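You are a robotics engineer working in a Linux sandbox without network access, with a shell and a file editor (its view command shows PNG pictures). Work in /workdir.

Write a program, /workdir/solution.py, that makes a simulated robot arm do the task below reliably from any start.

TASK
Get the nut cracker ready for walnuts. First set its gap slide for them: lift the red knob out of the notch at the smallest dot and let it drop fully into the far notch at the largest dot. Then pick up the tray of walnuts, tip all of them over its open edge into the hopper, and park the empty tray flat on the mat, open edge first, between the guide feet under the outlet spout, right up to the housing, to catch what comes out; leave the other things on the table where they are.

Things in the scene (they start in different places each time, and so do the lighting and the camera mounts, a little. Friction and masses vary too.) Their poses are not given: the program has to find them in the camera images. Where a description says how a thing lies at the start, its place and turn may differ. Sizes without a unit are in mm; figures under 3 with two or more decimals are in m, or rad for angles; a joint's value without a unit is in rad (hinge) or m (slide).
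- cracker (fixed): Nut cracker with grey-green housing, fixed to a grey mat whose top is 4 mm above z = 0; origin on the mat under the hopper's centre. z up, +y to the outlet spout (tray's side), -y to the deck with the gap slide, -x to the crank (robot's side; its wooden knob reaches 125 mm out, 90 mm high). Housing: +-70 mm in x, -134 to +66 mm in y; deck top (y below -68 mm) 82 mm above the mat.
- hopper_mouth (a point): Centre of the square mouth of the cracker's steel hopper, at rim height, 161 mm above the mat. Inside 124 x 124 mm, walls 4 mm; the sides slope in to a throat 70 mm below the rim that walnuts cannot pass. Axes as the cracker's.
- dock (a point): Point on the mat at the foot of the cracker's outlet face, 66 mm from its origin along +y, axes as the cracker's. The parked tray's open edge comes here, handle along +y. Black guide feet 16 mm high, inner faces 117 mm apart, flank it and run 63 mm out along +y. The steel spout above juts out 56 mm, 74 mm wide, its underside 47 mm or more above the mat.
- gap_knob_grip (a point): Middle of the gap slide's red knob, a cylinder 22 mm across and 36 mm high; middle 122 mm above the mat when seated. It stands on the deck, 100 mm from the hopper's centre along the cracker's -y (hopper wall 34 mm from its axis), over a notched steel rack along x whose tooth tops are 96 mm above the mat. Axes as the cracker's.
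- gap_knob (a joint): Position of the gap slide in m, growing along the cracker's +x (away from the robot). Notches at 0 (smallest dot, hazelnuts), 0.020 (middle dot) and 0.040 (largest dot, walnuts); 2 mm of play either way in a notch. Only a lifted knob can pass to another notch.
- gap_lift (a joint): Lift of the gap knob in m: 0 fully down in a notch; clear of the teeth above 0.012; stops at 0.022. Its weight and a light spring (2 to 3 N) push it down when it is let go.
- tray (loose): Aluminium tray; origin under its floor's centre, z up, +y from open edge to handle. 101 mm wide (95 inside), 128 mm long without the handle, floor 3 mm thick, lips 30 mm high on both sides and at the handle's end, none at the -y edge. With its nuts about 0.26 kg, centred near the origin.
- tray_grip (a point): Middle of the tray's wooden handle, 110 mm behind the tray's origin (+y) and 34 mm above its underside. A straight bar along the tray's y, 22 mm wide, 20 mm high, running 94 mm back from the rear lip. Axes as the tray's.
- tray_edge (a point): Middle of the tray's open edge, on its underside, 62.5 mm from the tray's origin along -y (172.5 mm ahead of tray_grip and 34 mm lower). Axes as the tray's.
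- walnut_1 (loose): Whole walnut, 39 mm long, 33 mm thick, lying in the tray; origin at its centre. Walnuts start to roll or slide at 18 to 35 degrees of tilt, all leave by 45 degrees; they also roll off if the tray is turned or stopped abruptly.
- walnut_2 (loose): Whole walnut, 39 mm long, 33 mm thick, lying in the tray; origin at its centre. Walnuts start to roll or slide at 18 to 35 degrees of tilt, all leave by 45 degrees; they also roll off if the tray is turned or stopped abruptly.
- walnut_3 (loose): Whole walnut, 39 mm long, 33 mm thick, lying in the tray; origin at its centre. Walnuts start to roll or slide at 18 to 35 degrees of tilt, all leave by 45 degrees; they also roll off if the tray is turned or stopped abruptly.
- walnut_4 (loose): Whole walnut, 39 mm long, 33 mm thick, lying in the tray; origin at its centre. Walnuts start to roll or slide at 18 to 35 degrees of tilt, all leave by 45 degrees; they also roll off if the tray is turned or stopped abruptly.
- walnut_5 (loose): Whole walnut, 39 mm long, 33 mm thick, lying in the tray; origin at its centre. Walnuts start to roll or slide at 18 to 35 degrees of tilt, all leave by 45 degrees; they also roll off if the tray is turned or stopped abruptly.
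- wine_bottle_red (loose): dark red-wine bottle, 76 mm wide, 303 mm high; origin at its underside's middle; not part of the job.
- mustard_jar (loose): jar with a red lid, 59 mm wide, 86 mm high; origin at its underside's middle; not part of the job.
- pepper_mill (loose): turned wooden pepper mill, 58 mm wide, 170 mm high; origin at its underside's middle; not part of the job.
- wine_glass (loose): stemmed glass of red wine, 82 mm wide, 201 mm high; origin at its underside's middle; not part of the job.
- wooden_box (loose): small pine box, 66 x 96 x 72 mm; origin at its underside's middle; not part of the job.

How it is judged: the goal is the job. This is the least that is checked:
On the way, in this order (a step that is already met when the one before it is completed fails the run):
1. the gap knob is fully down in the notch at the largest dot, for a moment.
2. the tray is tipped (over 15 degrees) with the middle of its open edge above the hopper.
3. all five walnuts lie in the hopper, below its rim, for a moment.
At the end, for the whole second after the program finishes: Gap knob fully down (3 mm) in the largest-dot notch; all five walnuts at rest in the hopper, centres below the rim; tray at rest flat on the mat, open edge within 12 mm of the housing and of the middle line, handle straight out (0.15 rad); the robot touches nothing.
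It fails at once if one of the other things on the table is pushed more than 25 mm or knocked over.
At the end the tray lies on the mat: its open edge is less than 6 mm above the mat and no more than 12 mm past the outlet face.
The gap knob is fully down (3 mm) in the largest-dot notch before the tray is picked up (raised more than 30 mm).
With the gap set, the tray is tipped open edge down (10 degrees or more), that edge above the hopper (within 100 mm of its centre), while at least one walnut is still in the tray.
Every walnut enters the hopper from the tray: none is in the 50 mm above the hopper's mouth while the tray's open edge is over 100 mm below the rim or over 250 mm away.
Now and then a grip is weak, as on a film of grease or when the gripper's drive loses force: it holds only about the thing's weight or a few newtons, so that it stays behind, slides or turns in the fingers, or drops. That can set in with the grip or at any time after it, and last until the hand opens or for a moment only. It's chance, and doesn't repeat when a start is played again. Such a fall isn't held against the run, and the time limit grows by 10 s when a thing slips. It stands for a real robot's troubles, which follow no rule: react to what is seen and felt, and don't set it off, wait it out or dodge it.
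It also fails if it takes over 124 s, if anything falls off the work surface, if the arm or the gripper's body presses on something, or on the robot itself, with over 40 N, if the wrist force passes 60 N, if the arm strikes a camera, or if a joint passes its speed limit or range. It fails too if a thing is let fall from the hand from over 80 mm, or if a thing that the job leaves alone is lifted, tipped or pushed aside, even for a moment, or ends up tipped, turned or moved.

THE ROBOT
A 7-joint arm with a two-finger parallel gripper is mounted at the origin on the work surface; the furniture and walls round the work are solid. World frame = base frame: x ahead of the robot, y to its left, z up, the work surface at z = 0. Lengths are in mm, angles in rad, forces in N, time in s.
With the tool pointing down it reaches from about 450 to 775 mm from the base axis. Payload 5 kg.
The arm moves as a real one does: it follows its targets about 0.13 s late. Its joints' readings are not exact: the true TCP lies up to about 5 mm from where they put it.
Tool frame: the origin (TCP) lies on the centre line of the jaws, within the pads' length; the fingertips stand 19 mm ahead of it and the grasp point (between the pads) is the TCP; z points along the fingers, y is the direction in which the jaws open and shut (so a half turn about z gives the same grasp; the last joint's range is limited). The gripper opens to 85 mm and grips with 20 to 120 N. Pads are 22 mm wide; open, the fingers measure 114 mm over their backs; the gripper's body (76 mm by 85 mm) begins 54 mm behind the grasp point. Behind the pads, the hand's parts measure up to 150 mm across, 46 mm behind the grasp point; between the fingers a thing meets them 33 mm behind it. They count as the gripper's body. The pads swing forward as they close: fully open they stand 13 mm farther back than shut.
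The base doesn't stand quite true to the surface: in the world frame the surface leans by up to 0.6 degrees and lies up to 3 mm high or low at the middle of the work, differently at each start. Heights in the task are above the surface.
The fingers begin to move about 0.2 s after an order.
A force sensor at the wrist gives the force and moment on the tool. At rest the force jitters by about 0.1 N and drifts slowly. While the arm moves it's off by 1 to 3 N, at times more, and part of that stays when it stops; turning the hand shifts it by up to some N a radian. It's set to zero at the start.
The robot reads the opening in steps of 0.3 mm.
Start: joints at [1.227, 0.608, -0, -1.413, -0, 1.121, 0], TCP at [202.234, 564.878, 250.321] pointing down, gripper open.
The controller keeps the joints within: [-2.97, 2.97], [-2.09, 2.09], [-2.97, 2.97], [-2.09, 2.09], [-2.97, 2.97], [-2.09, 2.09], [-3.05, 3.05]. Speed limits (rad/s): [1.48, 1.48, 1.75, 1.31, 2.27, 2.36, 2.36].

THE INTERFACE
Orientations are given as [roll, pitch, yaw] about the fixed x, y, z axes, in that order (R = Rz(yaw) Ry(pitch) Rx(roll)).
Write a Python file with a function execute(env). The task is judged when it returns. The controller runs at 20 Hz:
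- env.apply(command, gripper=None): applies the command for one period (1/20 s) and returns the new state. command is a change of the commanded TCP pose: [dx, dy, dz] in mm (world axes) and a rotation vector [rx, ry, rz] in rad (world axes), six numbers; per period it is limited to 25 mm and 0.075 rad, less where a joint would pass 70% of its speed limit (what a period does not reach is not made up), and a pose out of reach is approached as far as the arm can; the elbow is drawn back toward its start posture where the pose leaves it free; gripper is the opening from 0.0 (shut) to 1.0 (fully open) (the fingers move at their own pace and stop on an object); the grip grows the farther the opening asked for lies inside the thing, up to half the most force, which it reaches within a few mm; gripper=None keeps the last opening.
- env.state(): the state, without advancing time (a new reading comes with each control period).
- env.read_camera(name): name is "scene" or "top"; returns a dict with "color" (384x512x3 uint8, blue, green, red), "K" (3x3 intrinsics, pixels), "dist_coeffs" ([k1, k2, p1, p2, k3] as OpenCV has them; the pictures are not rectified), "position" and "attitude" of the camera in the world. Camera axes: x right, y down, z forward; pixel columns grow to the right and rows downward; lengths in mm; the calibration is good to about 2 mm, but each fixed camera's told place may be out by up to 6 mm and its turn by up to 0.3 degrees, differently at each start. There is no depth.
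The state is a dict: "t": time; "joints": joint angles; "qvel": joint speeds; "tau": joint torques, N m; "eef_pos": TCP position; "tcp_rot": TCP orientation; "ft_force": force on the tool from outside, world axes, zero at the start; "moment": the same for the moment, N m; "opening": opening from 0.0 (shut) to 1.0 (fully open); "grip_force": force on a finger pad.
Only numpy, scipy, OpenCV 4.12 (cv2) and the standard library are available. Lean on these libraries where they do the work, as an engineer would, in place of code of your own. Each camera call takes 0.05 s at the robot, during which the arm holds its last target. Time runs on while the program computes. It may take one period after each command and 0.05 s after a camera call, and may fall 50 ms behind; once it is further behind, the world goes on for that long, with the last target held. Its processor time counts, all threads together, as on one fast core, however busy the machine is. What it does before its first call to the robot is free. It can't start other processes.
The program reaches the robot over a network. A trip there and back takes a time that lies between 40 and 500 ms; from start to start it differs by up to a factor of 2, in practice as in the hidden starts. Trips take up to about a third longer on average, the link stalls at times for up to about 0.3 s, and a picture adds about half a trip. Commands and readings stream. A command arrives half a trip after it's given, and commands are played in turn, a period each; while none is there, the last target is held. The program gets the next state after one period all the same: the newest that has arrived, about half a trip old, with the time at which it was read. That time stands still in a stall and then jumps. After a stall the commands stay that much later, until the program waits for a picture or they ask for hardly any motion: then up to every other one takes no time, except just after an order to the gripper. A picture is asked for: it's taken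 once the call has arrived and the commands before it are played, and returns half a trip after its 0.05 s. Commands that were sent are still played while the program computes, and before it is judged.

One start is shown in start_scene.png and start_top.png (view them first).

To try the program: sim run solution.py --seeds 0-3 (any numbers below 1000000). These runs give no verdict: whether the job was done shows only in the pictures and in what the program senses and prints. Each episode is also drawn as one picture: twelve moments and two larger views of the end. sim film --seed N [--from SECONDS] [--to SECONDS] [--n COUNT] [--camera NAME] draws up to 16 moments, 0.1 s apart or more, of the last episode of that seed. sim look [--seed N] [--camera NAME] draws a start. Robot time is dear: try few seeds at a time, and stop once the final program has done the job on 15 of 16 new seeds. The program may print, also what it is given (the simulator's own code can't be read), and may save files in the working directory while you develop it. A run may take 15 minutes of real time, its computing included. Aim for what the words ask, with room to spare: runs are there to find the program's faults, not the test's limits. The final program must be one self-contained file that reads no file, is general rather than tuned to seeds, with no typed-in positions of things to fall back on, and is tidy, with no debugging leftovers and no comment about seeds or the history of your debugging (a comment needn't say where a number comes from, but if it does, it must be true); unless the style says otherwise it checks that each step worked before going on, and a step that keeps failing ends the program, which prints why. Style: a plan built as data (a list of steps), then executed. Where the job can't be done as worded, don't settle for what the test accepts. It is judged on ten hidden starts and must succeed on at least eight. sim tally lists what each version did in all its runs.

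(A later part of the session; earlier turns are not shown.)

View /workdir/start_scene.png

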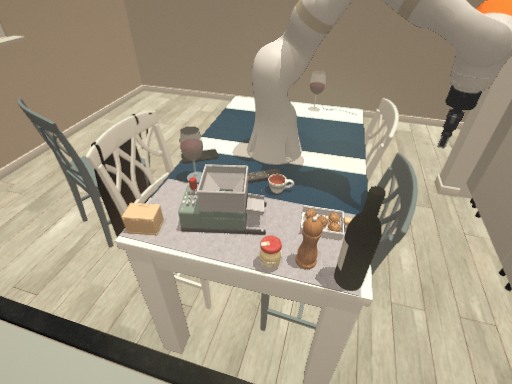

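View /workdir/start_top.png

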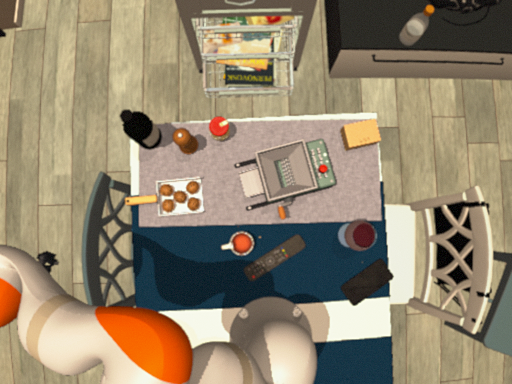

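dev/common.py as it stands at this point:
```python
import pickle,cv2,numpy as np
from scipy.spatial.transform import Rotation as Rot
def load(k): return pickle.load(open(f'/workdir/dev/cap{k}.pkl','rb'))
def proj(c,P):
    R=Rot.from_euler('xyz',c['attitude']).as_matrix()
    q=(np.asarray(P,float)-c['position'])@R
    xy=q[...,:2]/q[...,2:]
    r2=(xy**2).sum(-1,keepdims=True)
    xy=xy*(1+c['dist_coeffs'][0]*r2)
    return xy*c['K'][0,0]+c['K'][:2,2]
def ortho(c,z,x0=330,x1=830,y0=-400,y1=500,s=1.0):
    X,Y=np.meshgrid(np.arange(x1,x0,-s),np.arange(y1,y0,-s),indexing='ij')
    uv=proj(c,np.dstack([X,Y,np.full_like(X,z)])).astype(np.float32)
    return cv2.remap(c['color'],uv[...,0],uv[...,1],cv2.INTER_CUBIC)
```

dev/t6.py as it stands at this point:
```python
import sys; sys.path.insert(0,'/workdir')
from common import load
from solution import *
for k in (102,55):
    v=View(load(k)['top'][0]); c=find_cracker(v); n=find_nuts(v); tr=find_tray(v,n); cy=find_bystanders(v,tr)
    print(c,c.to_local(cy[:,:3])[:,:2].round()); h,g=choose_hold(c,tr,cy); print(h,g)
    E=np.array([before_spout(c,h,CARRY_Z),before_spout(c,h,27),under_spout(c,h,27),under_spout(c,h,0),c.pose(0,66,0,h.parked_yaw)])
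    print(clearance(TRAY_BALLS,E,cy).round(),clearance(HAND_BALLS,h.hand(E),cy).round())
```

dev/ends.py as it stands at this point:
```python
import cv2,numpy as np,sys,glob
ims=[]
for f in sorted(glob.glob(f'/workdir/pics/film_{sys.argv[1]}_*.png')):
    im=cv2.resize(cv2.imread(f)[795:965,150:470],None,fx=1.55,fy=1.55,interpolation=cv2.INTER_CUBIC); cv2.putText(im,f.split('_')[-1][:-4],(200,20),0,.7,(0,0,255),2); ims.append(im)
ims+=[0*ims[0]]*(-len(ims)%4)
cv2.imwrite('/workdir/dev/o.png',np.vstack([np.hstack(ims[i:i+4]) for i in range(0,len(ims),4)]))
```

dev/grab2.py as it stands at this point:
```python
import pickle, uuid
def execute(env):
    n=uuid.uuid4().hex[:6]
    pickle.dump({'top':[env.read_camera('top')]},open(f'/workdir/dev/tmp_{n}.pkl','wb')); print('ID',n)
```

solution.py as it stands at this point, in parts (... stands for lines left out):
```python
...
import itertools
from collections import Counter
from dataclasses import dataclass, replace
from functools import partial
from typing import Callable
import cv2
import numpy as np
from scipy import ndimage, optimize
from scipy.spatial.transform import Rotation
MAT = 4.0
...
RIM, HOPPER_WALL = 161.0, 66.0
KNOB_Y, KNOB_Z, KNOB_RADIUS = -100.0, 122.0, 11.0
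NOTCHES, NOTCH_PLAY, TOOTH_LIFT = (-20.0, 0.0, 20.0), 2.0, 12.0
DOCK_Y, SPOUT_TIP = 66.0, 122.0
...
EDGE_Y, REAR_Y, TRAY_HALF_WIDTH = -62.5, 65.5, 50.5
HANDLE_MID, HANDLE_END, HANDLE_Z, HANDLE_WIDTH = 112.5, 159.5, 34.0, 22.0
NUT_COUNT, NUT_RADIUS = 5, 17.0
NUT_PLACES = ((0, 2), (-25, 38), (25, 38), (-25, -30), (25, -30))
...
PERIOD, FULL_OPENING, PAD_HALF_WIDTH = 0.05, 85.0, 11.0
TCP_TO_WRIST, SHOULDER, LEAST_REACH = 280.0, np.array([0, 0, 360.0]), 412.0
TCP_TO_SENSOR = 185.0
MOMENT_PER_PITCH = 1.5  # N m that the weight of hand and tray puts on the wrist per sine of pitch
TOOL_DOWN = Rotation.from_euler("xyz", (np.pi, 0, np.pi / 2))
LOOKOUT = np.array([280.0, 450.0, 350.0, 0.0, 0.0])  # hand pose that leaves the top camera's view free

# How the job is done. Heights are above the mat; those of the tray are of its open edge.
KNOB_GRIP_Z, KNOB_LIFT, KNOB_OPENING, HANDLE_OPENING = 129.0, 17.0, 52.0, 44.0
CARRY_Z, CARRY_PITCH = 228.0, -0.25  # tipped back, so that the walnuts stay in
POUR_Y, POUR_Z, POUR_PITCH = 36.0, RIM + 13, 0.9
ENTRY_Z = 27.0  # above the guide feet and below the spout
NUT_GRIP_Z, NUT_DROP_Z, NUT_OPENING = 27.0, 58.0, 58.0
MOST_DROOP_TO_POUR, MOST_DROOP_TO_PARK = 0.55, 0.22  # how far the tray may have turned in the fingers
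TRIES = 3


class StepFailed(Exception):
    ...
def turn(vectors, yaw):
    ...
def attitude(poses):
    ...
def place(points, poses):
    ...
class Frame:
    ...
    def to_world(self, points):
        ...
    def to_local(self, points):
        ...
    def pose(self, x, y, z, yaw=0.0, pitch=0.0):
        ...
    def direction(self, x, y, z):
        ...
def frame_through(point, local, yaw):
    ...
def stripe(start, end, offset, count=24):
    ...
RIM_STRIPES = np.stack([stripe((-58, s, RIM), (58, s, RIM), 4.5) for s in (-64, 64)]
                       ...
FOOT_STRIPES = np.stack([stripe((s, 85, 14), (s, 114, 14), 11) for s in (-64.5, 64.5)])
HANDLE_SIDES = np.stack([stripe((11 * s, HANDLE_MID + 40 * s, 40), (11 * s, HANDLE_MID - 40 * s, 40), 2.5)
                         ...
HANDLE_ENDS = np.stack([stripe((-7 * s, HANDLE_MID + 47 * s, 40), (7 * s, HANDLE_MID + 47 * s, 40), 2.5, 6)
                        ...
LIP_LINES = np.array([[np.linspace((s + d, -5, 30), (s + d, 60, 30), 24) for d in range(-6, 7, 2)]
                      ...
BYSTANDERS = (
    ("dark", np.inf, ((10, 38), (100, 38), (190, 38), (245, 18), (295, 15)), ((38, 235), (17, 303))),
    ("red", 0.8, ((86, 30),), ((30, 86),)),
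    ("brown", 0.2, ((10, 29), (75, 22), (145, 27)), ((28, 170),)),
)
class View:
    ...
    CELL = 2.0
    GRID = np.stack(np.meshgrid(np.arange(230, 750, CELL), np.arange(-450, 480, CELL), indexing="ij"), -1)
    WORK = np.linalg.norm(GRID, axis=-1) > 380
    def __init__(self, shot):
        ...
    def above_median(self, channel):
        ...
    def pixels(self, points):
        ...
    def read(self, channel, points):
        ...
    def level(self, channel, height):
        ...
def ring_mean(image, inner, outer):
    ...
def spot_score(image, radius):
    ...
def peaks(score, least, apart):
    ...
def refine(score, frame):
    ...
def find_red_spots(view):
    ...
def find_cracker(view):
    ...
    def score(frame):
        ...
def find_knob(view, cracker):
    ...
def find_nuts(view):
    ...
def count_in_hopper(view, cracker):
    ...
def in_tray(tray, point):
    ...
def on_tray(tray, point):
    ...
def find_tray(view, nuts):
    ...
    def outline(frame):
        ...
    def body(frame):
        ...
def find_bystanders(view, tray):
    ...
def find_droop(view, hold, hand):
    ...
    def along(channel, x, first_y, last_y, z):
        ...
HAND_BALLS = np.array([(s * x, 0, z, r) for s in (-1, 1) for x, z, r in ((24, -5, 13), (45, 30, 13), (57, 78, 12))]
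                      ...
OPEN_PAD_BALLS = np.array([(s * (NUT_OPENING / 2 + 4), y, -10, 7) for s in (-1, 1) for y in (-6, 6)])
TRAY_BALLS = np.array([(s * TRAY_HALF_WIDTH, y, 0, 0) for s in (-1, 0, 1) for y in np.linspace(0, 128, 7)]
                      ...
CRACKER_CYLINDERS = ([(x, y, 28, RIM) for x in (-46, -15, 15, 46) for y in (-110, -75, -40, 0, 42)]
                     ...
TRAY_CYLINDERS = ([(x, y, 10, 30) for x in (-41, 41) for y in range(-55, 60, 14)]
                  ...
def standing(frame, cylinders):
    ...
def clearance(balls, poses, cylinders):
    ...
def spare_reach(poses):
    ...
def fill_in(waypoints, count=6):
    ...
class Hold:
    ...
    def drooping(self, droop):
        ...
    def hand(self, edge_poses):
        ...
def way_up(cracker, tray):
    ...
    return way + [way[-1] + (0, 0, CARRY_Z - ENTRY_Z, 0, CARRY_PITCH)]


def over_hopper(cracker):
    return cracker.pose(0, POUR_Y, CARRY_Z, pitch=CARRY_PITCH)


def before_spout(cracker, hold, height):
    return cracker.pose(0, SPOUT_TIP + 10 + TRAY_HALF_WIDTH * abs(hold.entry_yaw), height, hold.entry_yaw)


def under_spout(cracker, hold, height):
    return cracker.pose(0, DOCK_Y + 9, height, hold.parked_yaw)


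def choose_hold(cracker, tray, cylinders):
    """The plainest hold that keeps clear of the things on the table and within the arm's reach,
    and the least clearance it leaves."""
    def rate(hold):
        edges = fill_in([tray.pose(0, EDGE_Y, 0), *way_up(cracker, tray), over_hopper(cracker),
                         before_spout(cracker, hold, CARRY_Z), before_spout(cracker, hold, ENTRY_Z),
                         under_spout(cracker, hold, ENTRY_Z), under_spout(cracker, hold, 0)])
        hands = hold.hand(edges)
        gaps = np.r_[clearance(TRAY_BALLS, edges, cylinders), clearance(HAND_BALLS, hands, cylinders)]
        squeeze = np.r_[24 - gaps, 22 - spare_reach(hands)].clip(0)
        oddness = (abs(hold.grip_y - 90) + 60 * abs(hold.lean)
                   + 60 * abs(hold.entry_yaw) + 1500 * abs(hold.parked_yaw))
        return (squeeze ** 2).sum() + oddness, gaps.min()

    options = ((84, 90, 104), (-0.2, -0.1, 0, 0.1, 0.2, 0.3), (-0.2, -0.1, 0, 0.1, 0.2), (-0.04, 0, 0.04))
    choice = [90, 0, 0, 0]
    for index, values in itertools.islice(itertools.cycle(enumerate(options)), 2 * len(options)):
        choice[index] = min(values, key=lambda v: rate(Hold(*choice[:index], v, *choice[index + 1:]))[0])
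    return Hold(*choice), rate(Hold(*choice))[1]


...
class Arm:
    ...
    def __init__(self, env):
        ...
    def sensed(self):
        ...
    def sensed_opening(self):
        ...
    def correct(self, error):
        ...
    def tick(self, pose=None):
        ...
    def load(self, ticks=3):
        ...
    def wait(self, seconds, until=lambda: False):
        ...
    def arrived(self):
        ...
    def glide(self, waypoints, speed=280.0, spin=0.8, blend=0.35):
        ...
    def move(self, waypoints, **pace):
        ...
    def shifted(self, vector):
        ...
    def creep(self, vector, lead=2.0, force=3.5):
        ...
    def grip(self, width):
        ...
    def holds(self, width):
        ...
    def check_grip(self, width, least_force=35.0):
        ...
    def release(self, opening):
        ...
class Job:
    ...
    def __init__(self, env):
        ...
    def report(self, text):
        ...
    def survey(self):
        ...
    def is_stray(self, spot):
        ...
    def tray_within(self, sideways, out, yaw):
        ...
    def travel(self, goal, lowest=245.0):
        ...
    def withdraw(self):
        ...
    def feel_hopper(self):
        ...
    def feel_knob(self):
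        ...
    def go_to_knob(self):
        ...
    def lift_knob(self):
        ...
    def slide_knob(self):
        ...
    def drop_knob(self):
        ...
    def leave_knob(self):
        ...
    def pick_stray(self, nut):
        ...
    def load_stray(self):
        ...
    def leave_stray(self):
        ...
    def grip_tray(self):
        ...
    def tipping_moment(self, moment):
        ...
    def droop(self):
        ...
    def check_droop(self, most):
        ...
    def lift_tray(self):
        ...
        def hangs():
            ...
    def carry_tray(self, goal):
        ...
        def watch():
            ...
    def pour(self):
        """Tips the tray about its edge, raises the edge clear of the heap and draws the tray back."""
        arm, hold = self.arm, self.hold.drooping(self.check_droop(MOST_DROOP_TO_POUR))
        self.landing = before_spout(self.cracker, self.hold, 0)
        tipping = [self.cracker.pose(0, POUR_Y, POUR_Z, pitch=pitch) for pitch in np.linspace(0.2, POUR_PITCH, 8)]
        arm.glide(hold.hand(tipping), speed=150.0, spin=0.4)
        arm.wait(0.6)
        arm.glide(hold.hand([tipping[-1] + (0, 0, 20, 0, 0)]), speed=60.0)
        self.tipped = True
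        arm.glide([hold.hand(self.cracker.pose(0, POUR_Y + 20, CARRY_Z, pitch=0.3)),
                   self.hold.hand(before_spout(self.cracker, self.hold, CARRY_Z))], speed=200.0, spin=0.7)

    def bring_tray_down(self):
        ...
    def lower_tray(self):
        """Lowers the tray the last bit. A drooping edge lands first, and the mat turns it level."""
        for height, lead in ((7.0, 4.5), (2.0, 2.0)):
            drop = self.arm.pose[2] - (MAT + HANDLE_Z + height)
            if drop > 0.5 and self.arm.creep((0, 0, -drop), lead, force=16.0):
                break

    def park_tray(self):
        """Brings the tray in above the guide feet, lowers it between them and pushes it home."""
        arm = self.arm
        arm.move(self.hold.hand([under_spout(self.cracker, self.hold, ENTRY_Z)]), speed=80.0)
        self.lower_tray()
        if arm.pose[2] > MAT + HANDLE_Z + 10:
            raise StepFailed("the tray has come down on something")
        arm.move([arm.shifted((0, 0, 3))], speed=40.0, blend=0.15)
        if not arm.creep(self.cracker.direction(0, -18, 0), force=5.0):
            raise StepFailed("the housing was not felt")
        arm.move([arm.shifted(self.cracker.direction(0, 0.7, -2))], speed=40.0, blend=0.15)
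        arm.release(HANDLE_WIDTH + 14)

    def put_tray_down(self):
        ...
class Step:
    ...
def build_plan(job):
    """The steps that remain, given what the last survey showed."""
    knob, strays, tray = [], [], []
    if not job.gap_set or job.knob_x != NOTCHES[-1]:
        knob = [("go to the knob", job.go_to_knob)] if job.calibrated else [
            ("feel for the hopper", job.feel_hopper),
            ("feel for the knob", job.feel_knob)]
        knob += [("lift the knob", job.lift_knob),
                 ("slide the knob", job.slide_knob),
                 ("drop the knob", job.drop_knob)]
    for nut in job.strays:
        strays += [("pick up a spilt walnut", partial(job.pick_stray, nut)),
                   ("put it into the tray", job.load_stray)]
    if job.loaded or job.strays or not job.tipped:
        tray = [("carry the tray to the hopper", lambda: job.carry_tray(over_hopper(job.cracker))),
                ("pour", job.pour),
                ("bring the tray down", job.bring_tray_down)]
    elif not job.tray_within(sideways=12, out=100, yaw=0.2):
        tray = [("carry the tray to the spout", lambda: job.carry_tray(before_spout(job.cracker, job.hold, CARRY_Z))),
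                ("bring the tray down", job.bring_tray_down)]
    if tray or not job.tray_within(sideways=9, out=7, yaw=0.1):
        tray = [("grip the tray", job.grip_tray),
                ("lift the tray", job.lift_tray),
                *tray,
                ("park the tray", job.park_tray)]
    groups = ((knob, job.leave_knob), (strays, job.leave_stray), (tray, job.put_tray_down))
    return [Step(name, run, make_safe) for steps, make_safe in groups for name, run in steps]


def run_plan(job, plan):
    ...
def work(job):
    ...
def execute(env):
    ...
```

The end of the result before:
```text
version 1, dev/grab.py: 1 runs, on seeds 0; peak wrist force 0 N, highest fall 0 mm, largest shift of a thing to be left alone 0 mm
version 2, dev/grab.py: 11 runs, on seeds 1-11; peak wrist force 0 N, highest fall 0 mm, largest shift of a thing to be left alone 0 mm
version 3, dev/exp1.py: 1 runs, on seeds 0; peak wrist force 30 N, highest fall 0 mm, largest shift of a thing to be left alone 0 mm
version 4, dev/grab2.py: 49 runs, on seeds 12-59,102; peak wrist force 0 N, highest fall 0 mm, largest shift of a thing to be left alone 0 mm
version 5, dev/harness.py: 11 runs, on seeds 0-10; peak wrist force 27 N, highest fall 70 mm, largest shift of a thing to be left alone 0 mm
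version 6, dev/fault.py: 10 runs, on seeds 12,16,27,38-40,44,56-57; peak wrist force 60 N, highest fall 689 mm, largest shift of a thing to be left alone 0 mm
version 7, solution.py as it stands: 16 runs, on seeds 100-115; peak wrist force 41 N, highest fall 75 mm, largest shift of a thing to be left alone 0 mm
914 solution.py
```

```bash
cd /workdir; cp solution.py dev/solution_v7.py; python3 - <<'E'
s=open('solution.py').read()
def rep(a,b,n=1):
    global s
    assert s.count(a)==n,(s.count(a),a); s=s.replace(a,b)
rep("POUR_Y, POUR_Z, POUR_PITCH = 36.0, RIM + 13, 0.9\n","POUR_Y, POUR_PITCH, RIM_CLEARANCE = 36.0, 0.9, 10.0\n")
rep('''        tipping = [self.cracker.pose(0, POUR_Y, POUR_Z, pitch=pitch) for pitch in np.linspace(0.2, POUR_PITCH, 8)]
''','''        tipping = [pouring(self.cracker, pitch) for pitch in np.linspace(0.2, POUR_PITCH, 8)]
''')
rep("tipping[-1] + (0, 0, 20, 0, 0)]), speed=60.0","tipping[-1] + (0, 0, 35, 0, 0)]), speed=70.0")
rep('''def before_spout(''','''def pouring(cracker, pitch):
    """The edge sinks as far as the tray's floor allows over the rim, so that the walnuts fall little."""
    sink = (HOPPER_WALL - 4 - POUR_Y) * np.tan(min(pitch, 0.5))
    return cracker.pose(0, POUR_Y, RIM + RIM_CLEARANCE - sink, pitch=pitch)


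def before_spout(''')
rep('''def under_spout(cracker, hold, height):
    return cracker.pose(0, DOCK_Y + 9, height, hold.parked_yaw)
''','''def way_in(cracker, hold):
    """Waypoints of the tray's edge under the spout; the tray straightens as its lips pass the spout."""
    return [cracker.pose(0, y, ENTRY_Z, hold.parked_yaw + share * (hold.entry_yaw - hold.parked_yaw))
            for y, share in ((SPOUT_TIP - 12, 0.8), (DOCK_Y + 9, 0))]
''')
rep("under_spout(cracker, hold, ENTRY_Z), under_spout(cracker, hold, 0)])","*way_in(cracker, hold), cracker.pose(0, DOCK_Y, 0, hold.parked_yaw)])")
rep("self.hold.hand([under_spout(self.cracker, self.hold, ENTRY_Z)]), speed=80.0)","self.hold.hand(way), speed=80.0, spin=0.4)")
rep('''        """Brings the tray in above the guide feet, lowers it between them and pushes it home."""
        arm = self.arm
''','''        """Brings the tray in above the guide feet, lowers it between them and pushes it home."""
        arm, way = self.arm, way_in(self.cracker, self.hold)
        if not from_outside:
            way = way[-1:]
''')
rep("def park_tray(self):","def park_tray(self, from_outside):")
rep('("park the tray", job.park_tray)]','("park the tray", partial(job.park_tray, from_outside=bool(tray)))]')
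rep("(-0.2, -0.1, 0, 0.1, 0.2), (-0.04, 0, 0.04))","(-0.2, -0.1, 0, 0.1, 0.2, 0.35), (-0.04, 0, 0.04))")
rep("    options = ((84, 90, 104), (-0.2, -0.1, 0, 0.1, 0.2, 0.3), (","    options = ((84, 90, 104), (-0.2, -0.1, 0, 0.1, 0.2, 0.3),\n               (")
rep("(-0.2, -0.1, 0, 0.1, 0.2, 0.35)","(-0.35, -0.2, -0.1, 0, 0.1, 0.2, 0.35)")
open('solution.py','w').write(s)
E
cd dev; cat > t6.py <<'E'
import sys; sys.path.insert(0,'/workdir')
from common import load
from solution import *
for k in [102,*range(60)]:
    v=View(load(k)['top'][0]); c=find_cracker(v); n=find_nuts(v); tr=find_tray(v,n); cy=find_bystanders(v,tr)
    h,g=choose_hold(c,tr,cy)
    E=fill_in([before_spout(c,h,27),*way_in(c,h)],20)
    lips=c.to_local(place([(s*47.5,y,0) for s in (-1,1) for y in range(0,128,2)],E)); m=(abs(lips[...,0])-37)[lips[...,1]<122].min()
    if h.entry_yaw or g<20: print(k,h,round(g),'lip-spout',m.round(1),'reach',spare_reach(h.hand(E)).min().round())
E
python3 t6.py
```

```text
102 Hold(grip_y=84, lean=0.3, entry_yaw=0.35, parked_yaw=0.04) 0 lip-spout 6.4 reach 95.0
0 Hold(grip_y=90, lean=0.1, entry_yaw=0.2, parked_yaw=0) 23 lip-spout 8.2 reach 97.0
15 Hold(grip_y=104, lean=0, entry_yaw=0.1, parked_yaw=0.04) 23 lip-spout 8.6 reach 135.0
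16 Hold(grip_y=104, lean=-0.2, entry_yaw=0.2, parked_yaw=0.04) 20 lip-spout 7.7 reach 129.0
27 Hold(grip_y=84, lean=0.3, entry_yaw=-0.1, parked_yaw=0) 12 lip-spout 9.3 reach 19.0
38 Hold(grip_y=84, lean=0.3, entry_yaw=0, parked_yaw=0) 18 lip-spout 10.5 reach 21.0
39 Hold(grip_y=84, lean=0.3, entry_yaw=0, parked_yaw=0) 10 lip-spout 10.5 reach 71.0
40 Hold(grip_y=90, lean=0, entry_yaw=0.35, parked_yaw=0.04) 16 lip-spout 6.4 reach 78.0
44 Hold(grip_y=104, lean=0, entry_yaw=0.35, parked_yaw=0.04) 17 lip-spout 6.4 reach 73.0
51 Hold(grip_y=84, lean=0.2, entry_yaw=0, parked_yaw=0) 14 lip-spout 10.5 reach 19.0
55 Hold(grip_y=104, lean=-0.1, entry_yaw=0.35, parked_yaw=0.04) -15 lip-spout 6.4 reach 123.0
56 Hold(grip_y=104, lean=0, entry_yaw=-0.2, parked_yaw=-0.04) 21 lip-spout 7.7 reach 16.0
```

```bash
cd /workdir; sed -i 's/(-0.35, -0.2, -0.1, 0, 0.1, 0.2, 0.35)/(-0.5, -0.35, -0.2, -0.1, 0, 0.1, 0.2, 0.35, 0.5)/' solution.py; cd dev; python3 t6.py; cd ..; awk 'length>120' solution.py; sim run solution.py --seeds 102 | grep -v " s  [a-eg-z]"; sim tally solution.py | tail -1
```

```text
102 Hold(grip_y=84, lean=0.3, entry_yaw=0.5, parked_yaw=0.04) 18 lip-spout 5.0 reach 88.0
0 Hold(grip_y=90, lean=0.1, entry_yaw=0.2, parked_yaw=0) 23 lip-spout 8.2 reach 97.0
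15 Hold(grip_y=104, lean=0, entry_yaw=0.1, parked_yaw=0.04) 23 lip-spout 8.6 reach 135.0
16 Hold(grip_y=104, lean=-0.2, entry_yaw=0.2, parked_yaw=0.04) 20 lip-spout 7.7 reach 129.0
27 Hold(grip_y=84, lean=0.3, entry_yaw=-0.1, parked_yaw=0) 12 lip-spout 9.3 reach 19.0
38 Hold(grip_y=84, lean=0.3, entry_yaw=0, parked_yaw=0) 18 lip-spout 10.5 reach 21.0
39 Hold(grip_y=84, lean=0.3, entry_yaw=0, parked_yaw=0) 10 lip-spout 10.5 reach 71.0
40 Hold(grip_y=90, lean=0, entry_yaw=0.5, parked_yaw=0.04) 17 lip-spout 5.0 reach 60.0
44 Hold(grip_y=104, lean=0, entry_yaw=0.35, parked_yaw=0.04) 17 lip-spout 6.4 reach 73.0
51 Hold(grip_y=84, lean=0.2, entry_yaw=0, parked_yaw=0) 14 lip-spout 10.5 reach 19.0
55 Hold(grip_y=104, lean=-0.1, entry_yaw=0.5, parked_yaw=0.04) -15 lip-spout 5.0 reach 100.0
56 Hold(grip_y=104, lean=0, entry_yaw=-0.2, parked_yaw=-0.04) 21 lip-spout 7.7 reach 16.0
seed 102: ran (66.28 s, 1.54 s of it while the program computed)
  peaks (forces smoothed over 0.04 s; joint_speed as a share of its limit): {'wrist_N': 20.23, 'joint_speed': 0.48}
  printed:
      0.0 s  feel for the hopper
     10.2 s  feel for the knob
    Done: the gap is set, the walnuts are in the hopper and the tray is parked.
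seed 102 drawn, picture: /workdir/pics/film_100_102.png
1 run
version 8, solution.py as it stands: 1 runs, on seeds 102; peak wrist force 20 N, highest fall 43 mm, largest shift of a thing to be left alone 0 mm
```

```bash
cd /workdir; sed -i 's/+ 60 \* abs(hold.entry_yaw)/+ 1500 * hold.entry_yaw ** 2/' solution.py; cd dev; python3 t6.py; cd ..; sim run solution.py --seeds 200-215 > dev/final.txt; grep -v -E " s  (feel|lift|slide|drop|grip|carry|pour|bring|park)" dev/final.txt | grep -v -e printed -e drawn; sim tally solution.py | tail -1; python3 dev/ends.py $(grep -o 'film_[0-9]*' dev/final.txt | head -1 | cut -d_ -f2)
```

View /workdir/dev/o.png

```text
102 Hold(grip_y=84, lean=0.3, entry_yaw=0.5, parked_yaw=0.04) 18 lip-spout 5.0 reach 88.0
0 Hold(grip_y=84, lean=0.2, entry_yaw=0.2, parked_yaw=0) 24 lip-spout 8.2 reach 93.0
15 Hold(grip_y=104, lean=0, entry_yaw=0.1, parked_yaw=0.04) 23 lip-spout 8.6 reach 135.0
16 Hold(grip_y=104, lean=-0.2, entry_yaw=0.1, parked_yaw=0.04) 20 lip-spout 8.6 reach 133.0
27 Hold(grip_y=84, lean=0.3, entry_yaw=0, parked_yaw=0) 12 lip-spout 10.5 reach 19.0
38 Hold(grip_y=84, lean=0.3, entry_yaw=0, parked_yaw=0) 18 lip-spout 10.5 reach 21.0
39 Hold(grip_y=84, lean=0.3, entry_yaw=0, parked_yaw=0) 10 lip-spout 10.5 reach 71.0
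40 Hold(grip_y=90, lean=0, entry_yaw=0.5, parked_yaw=0.04) 17 lip-spout 5.0 reach 60.0
44 Hold(grip_y=104, lean=0, entry_yaw=0.2, parked_yaw=0.04) 17 lip-spout 7.7 reach 93.0
51 Hold(grip_y=84, lean=0.2, entry_yaw=0, parked_yaw=0) 14 lip-spout 10.5 reach 19.0
55 Hold(grip_y=104, lean=-0.1, entry_yaw=0.5, parked_yaw=0.04) -15 lip-spout 5.0 reach 100.0
56 Hold(grip_y=104, lean=0, entry_yaw=-0.1, parked_yaw=-0.04) 21 lip-spout 8.6 reach 16.0
seed 200: stopped at 64.66 s: the force at the wrist passed 60 N (64.66 s, 0.53 s of it while the program computed)
  peaks (forces smoothed over 0.04 s; joint_speed as a share of its limit): {'wrist_N': 60.04, 'joint_speed': 0.46}
     61.8 s  failed: the arm did not get to where it was sent
seed 201: ran (71.72 s, 1.27 s of it while the program computed)
  peaks (forces smoothed over 0.04 s; joint_speed as a share of its limit): {'wrist_N': 20.73, 'joint_speed': 0.48}
    Done: the gap is set, the walnuts are in the hopper and the tray is parked.
seed 202: ran (75.95 s, 1.77 s of it while the program computed)
  peaks (forces smoothed over 0.04 s; joint_speed as a share of its limit): {'wrist_N': 23.85, 'joint_speed': 0.51}
     36.8 s  failed: the grip has lost its force
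    Done: the gap is set, the walnuts are in the hopper and the tray is parked.
seed 203: ran (60.77 s, 1.48 s of it while the program computed)
  peaks (forces smoothed over 0.04 s; joint_speed as a share of its limit): {'wrist_N': 21.52, 'joint_speed': 0.48}
    Done: the gap is set, the walnuts are in the hopper and the tray is parked.
seed 204: ran (68.53 s, 1.34 s of it while the program computed)
  peaks (forces smoothed over 0.04 s; joint_speed as a share of its limit): {'wrist_N': 21.52, 'joint_speed': 0.51}
    Done: the gap is set, the walnuts are in the hopper and the tray is parked.
seed 205: ran (73.85 s, 1.35 s of it while the program computed)
  peaks (forces smoothed over 0.04 s; joint_speed as a share of its limit): {'wrist_N': 42.14, 'joint_speed': 0.56}
     42.0 s  the tray's moment has fallen; looking at the tray
    Done: the gap is set, the walnuts are in the hopper and the tray is parked.
seed 206: ran (65.13 s, 1.24 s of it while the program computed)
  peaks (forces smoothed over 0.04 s; joint_speed as a share of its limit): {'wrist_N': 24.51, 'joint_speed': 0.49}
    Done: the gap is set, the walnuts are in the hopper and the tray is parked.
seed 207: ran (67.44 s, 1.32 s of it while the program computed)
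  peaks (forces smoothed over 0.04 s; joint_speed as a share of its limit): {'wrist_N': 20.89, 'joint_speed': 0.53}
    Done: the gap is set, the walnuts are in the hopper and the tray is parked.
seed 208: ran (72.01 s, 1.38 s of it while the program computed)
  peaks (forces smoothed over 0.04 s; joint_speed as a share of its limit): {'wrist_N': 20.19, 'joint_speed': 0.5}
    Done: the gap is set, the walnuts are in the hopper and the tray is parked.
seed 209: ran (81.07 s, 1.4 s of it while the program computed)
  peaks (forces smoothed over 0.04 s; joint_speed as a share of its limit): {'wrist_N': 23.6, 'joint_speed': 0.47}
    Done: the gap is set, the walnuts are in the hopper and the tray is parked.
seed 210: ran (64.58 s, 1.37 s of it while the program computed)
  peaks (forces smoothed over 0.04 s; joint_speed as a share of its limit): {'wrist_N': 23.45, 'joint_speed': 0.49}
    Done: the gap is set, the walnuts are in the hopper and the tray is parked.
seed 211: ran (72.58 s, 1.39 s of it while the program computed)
  peaks (forces smoothed over 0.04 s; joint_speed as a share of its limit): {'wrist_N': 24.2, 'joint_speed': 0.49}
    Done: the gap is set, the walnuts are in the hopper and the tray is parked.
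seed 212: ran (69.45 s, 1.28 s of it while the program computed)
  peaks (forces smoothed over 0.04 s; joint_speed as a share of its limit): {'wrist_N': 24.53, 'joint_speed': 0.47}
    Done: the gap is set, the walnuts are in the hopper and the tray is parked.
seed 213: ran (78.83 s, 1.72 s of it while the program computed)
  peaks (forces smoothed over 0.04 s; joint_speed as a share of its limit): {'wrist_N': 36.42, 'joint_speed': 0.53}
     36.3 s  failed: the grip has lost its force
    Done: the gap is set, the walnuts are in the hopper and the tray is parked.
seed 214: ran (66.65 s, 1.27 s of it while the program computed)
  peaks (forces smoothed over 0.04 s; joint_speed as a share of its limit): {'wrist_N': 21.45, 'joint_speed': 0.5}
    Done: the gap is set, the walnuts are in the hopper and the tray is parked.
seed 215: ran (67.38 s, 1.23 s of it while the program computed)
  peaks (forces smoothed over 0.04 s; joint_speed as a share of its limit): {'wrist_N': 20.61, 'joint_speed': 0.48}
    Done: the gap is set, the walnuts are in the hopper and the tray is parked.
16 run
version 9, solution.py as it stands: 16 runs, on seeds 200-215; peak wrist force 60 N, highest fall 53 mm, largest shift of a thing to be left alone 138 mm
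```

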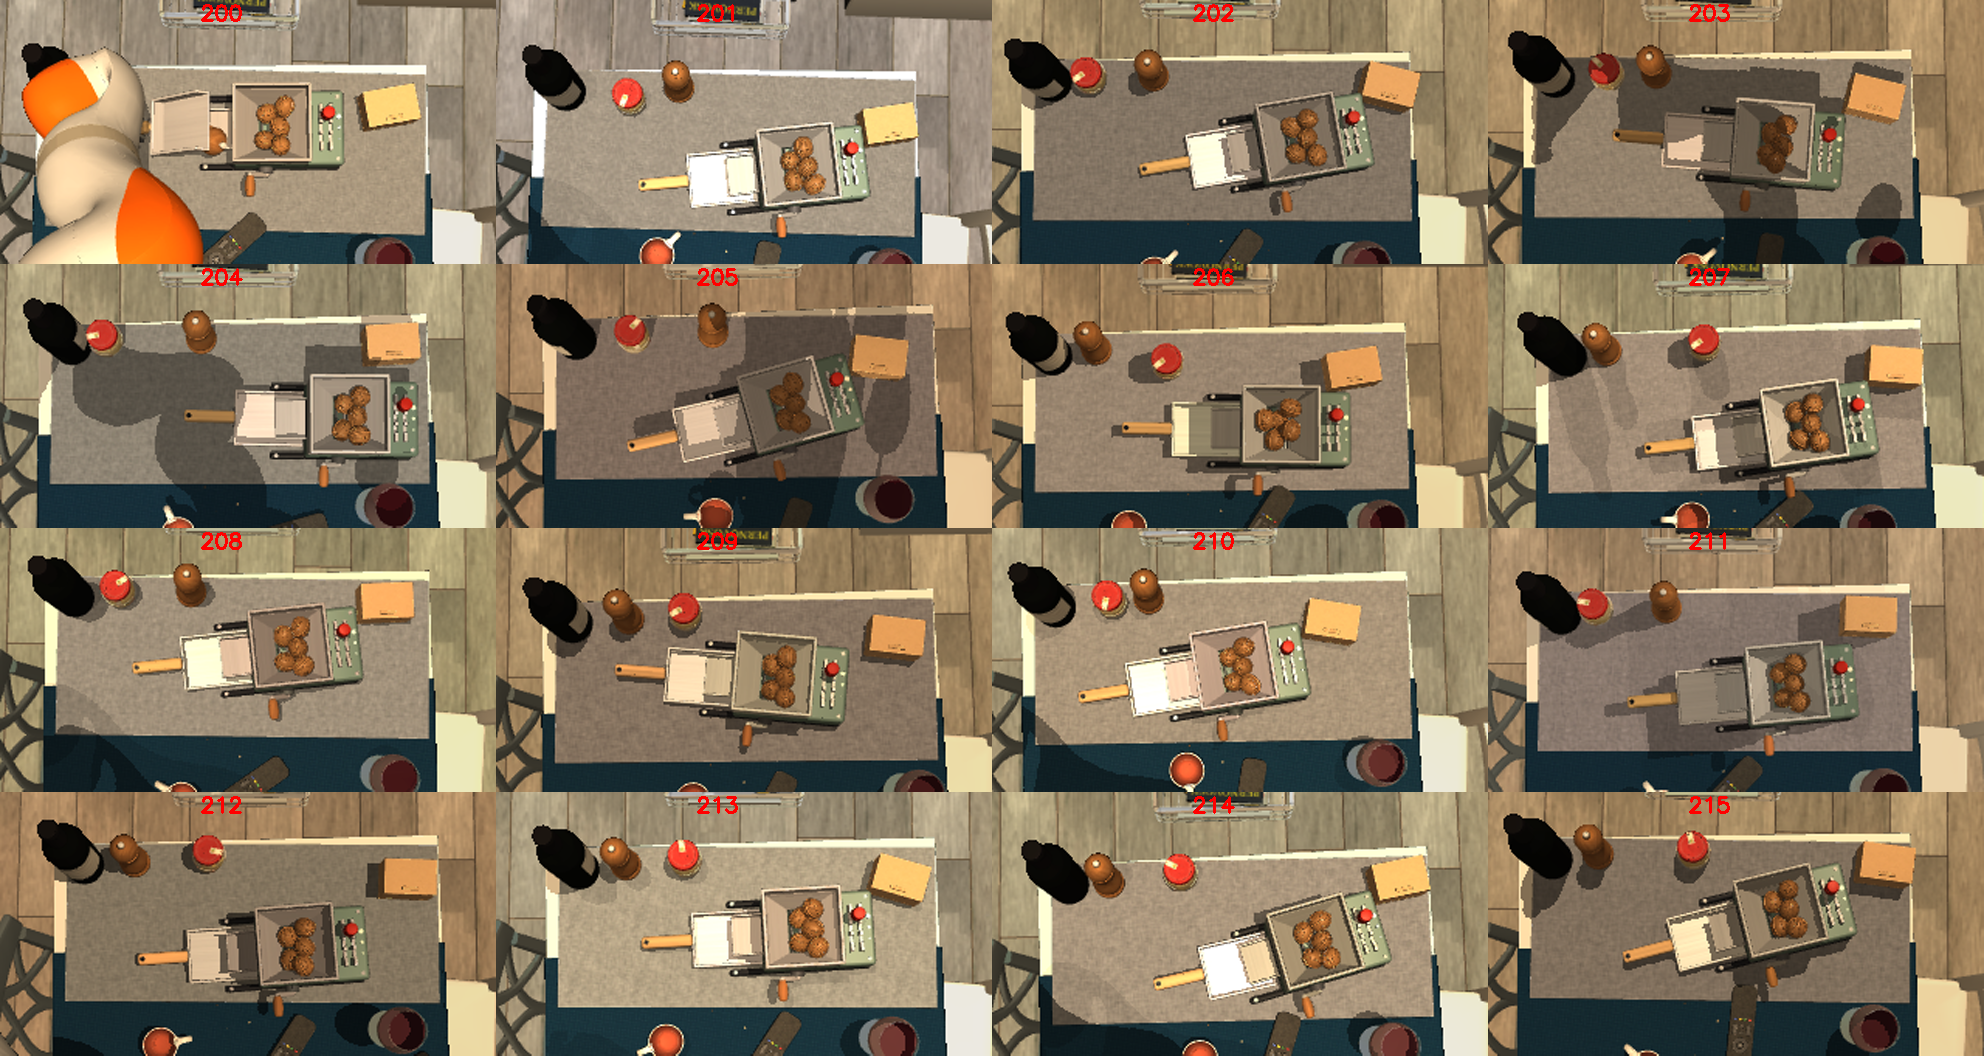

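```bash
cd /workdir; sed -n '/^seed 200: /,/^seed 201/p' dev/final.txt; sim run dev/grab2.py --seeds 200 | awk '/ID/{print "mv dev/tmp_"$2".pkl dev/cap200.pkl"}' | sh; cd dev; cat > t7.py <<'E'
import sys; sys.path.insert(0,'/workdir')
from common import load
from solution import *
ims=[]
for k in (200,55,102,40):
    sh=load(k)['top'][0]; v=View(sh); c=find_cracker(v); n=find_nuts(v); tr=find_tray(v,n); cy=find_bystanders(v,tr)
    print(k,c,c.to_local(cy[:,:3])[:,:2].round().tolist()); h,g=choose_hold(c,tr,cy); print(h,g)
    E=np.array([before_spout(c,h,CARRY_Z),before_spout(c,h,27),*way_in(c,h),c.pose(0,66,0,h.parked_yaw)])
    print(clearance(TRAY_BALLS,E,cy).round(),clearance(HAND_BALLS,h.hand(E),cy).round())
    X,Y=np.meshgrid(np.arange(200,-120,-.7),np.arange(480,-100,-.7),indexing='ij')
    im=cv2.remap(sh['color'],v.pixels(c.to_world(np.dstack([X,Y,0*X+10]))).astype(np.float32),None,cv2.INTER_CUBIC)
    P=lambda x,y:(int((480-y)/.7),int((200-x)/.7)); cv2.rectangle(im,P(50.5,66),P(-50.5,194),(0,255,0))
    for q in cy: cv2.circle(im,P(*c.to_local((*q[:2],0))[:2]),int(q[2]/.7),(0,255,255))
    ims.append(im)
cv2.imwrite('o.png',np.vstack([np.hstack(ims[:2]),np.hstack(ims[2:])]))
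E
python3 t7.py
```

View /workdir/dev/o.png

```bash
cd /workdir; ls pics/*_200.png; cp $(ls pics/film_*_200.png | head -1) dev/o1.png
```

View /workdir/dev/o1.png

```text
seed 200: stopped at 64.66 s: the force at the wrist passed 60 N (64.66 s, 0.53 s of it while the program computed)
  peaks (forces smoothed over 0.04 s; joint_speed as a share of its limit): {'wrist_N': 60.04, 'joint_speed': 0.46}
  printed:
      0.0 s  feel for the hopper
     13.0 s  feel for the knob
     22.6 s  lift the knob
     26.2 s  slide the knob
     31.9 s  drop the knob
     37.3 s  grip the tray
     42.8 s  lift the tray
     44.2 s  carry the tray to the hopper
     46.8 s  pour
     54.8 s  bring the tray down
     57.7 s  park the tray
     61.8 s  failed: the arm did not get to where it was sent
seed 201: ran (71.72 s, 1.27 s of it while the program computed)
200 Frame(x=np.float64(516.5082878681688), y=np.float64(-43.332206992853386), yaw=np.float64(0.02547077225354034)) [[91.0, 383.0], [91.0, 383.0], [87.0, 305.0], [28.0, 187.0]]
Hold(grip_y=104, lean=-0.2, entry_yaw=0, parked_yaw=0) -5.748834417574194
[54. -4. -4. -5. -5.] [58. -3.  5.  5. -3.]
55 Frame(x=np.float64(536.4908389382636), y=np.float64(-56.54969144387519), yaw=np.float64(0.009246642760834978)) [[65.0, 400.0], [65.0, 400.0], [66.0, 296.0], [59.0, 184.0]]
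Hold(grip_y=104, lean=-0.1, entry_yaw=0.5, parked_yaw=0.04) -14.974502789300578
[ 58. -13.   5. -15. -12.] [94. 67. 50. 15. 15.]
102 Frame(x=np.float64(519.8317294320811), y=np.float64(-65.05547308215979), yaw=np.float64(0.03607005297684045)) [[103.0, 412.0], [103.0, 412.0], [103.0, 193.0], [52.0, 285.0]]
Hold(grip_y=84, lean=0.3, entry_yaw=0.5, parked_yaw=0.04) 17.732650033210504
[65. 29. 40. 21. 21.] [102.  22.  23.  24.  19.]
40 Frame(x=np.float64(487.14322530178515), y=np.float64(-95.01764303319557), yaw=np.float64(-0.07095746134778431)) [[74.0, 435.0], [74.0, 435.0], [-29.0, 396.0], [91.0, 170.0]]
Hold(grip_y=90, lean=0, entry_yaw=0.5, parked_yaw=0.04) 16.647380126130578
[61. 20. 29. 17. 17.] [125.  41.  86.  32.  25.]
```

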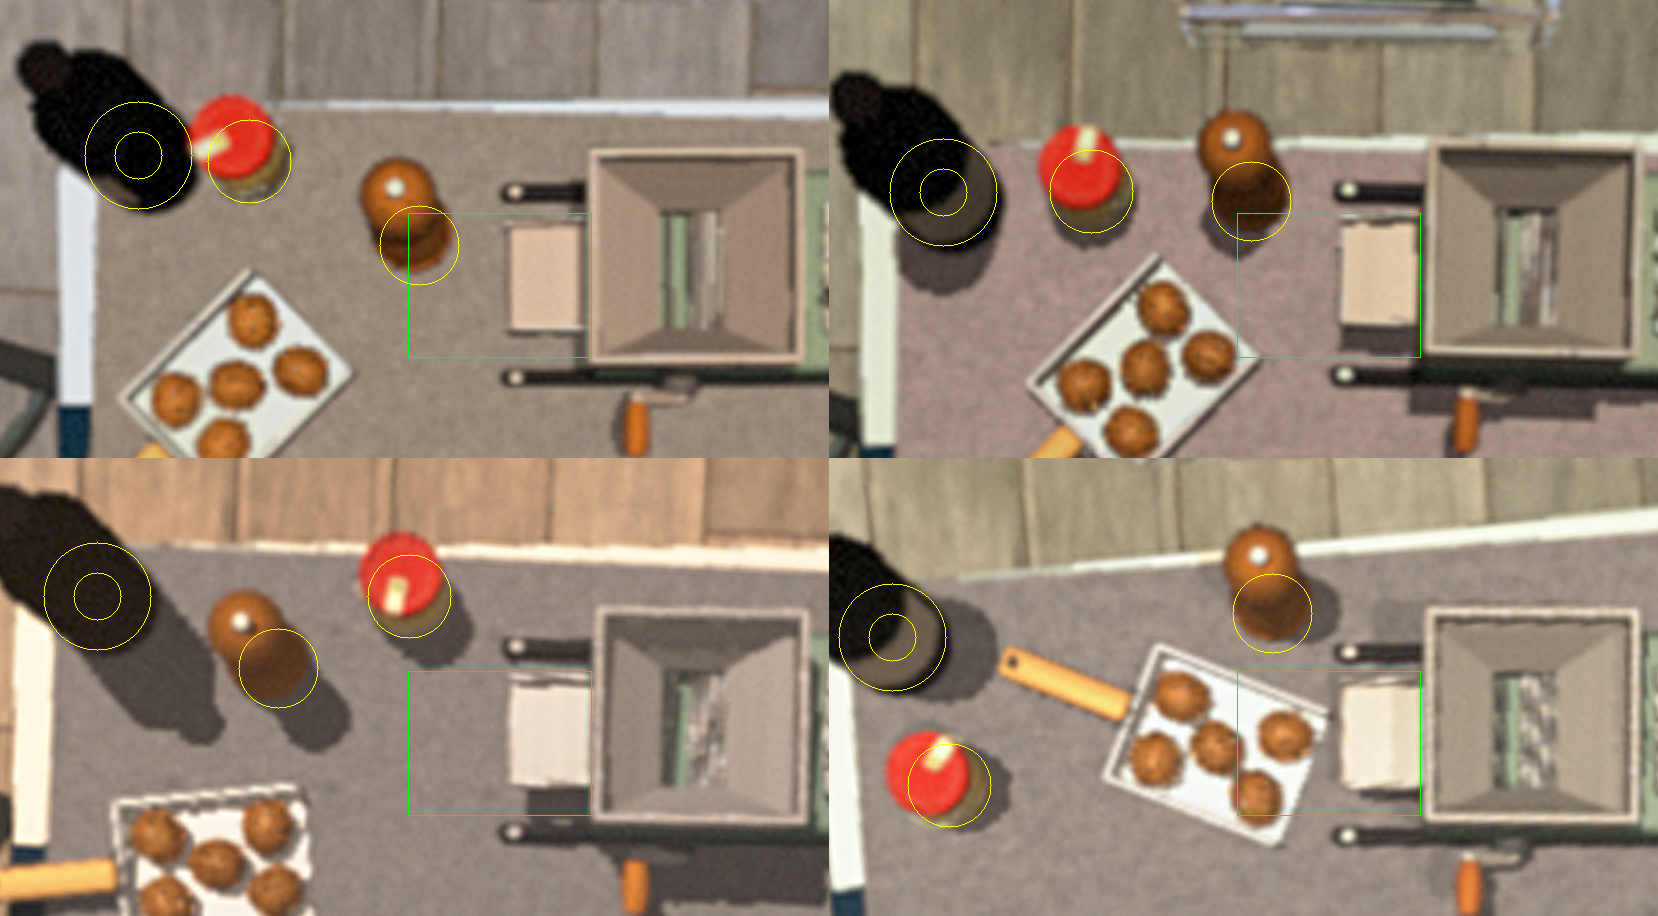

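```text
pics/film_116_200.png
```

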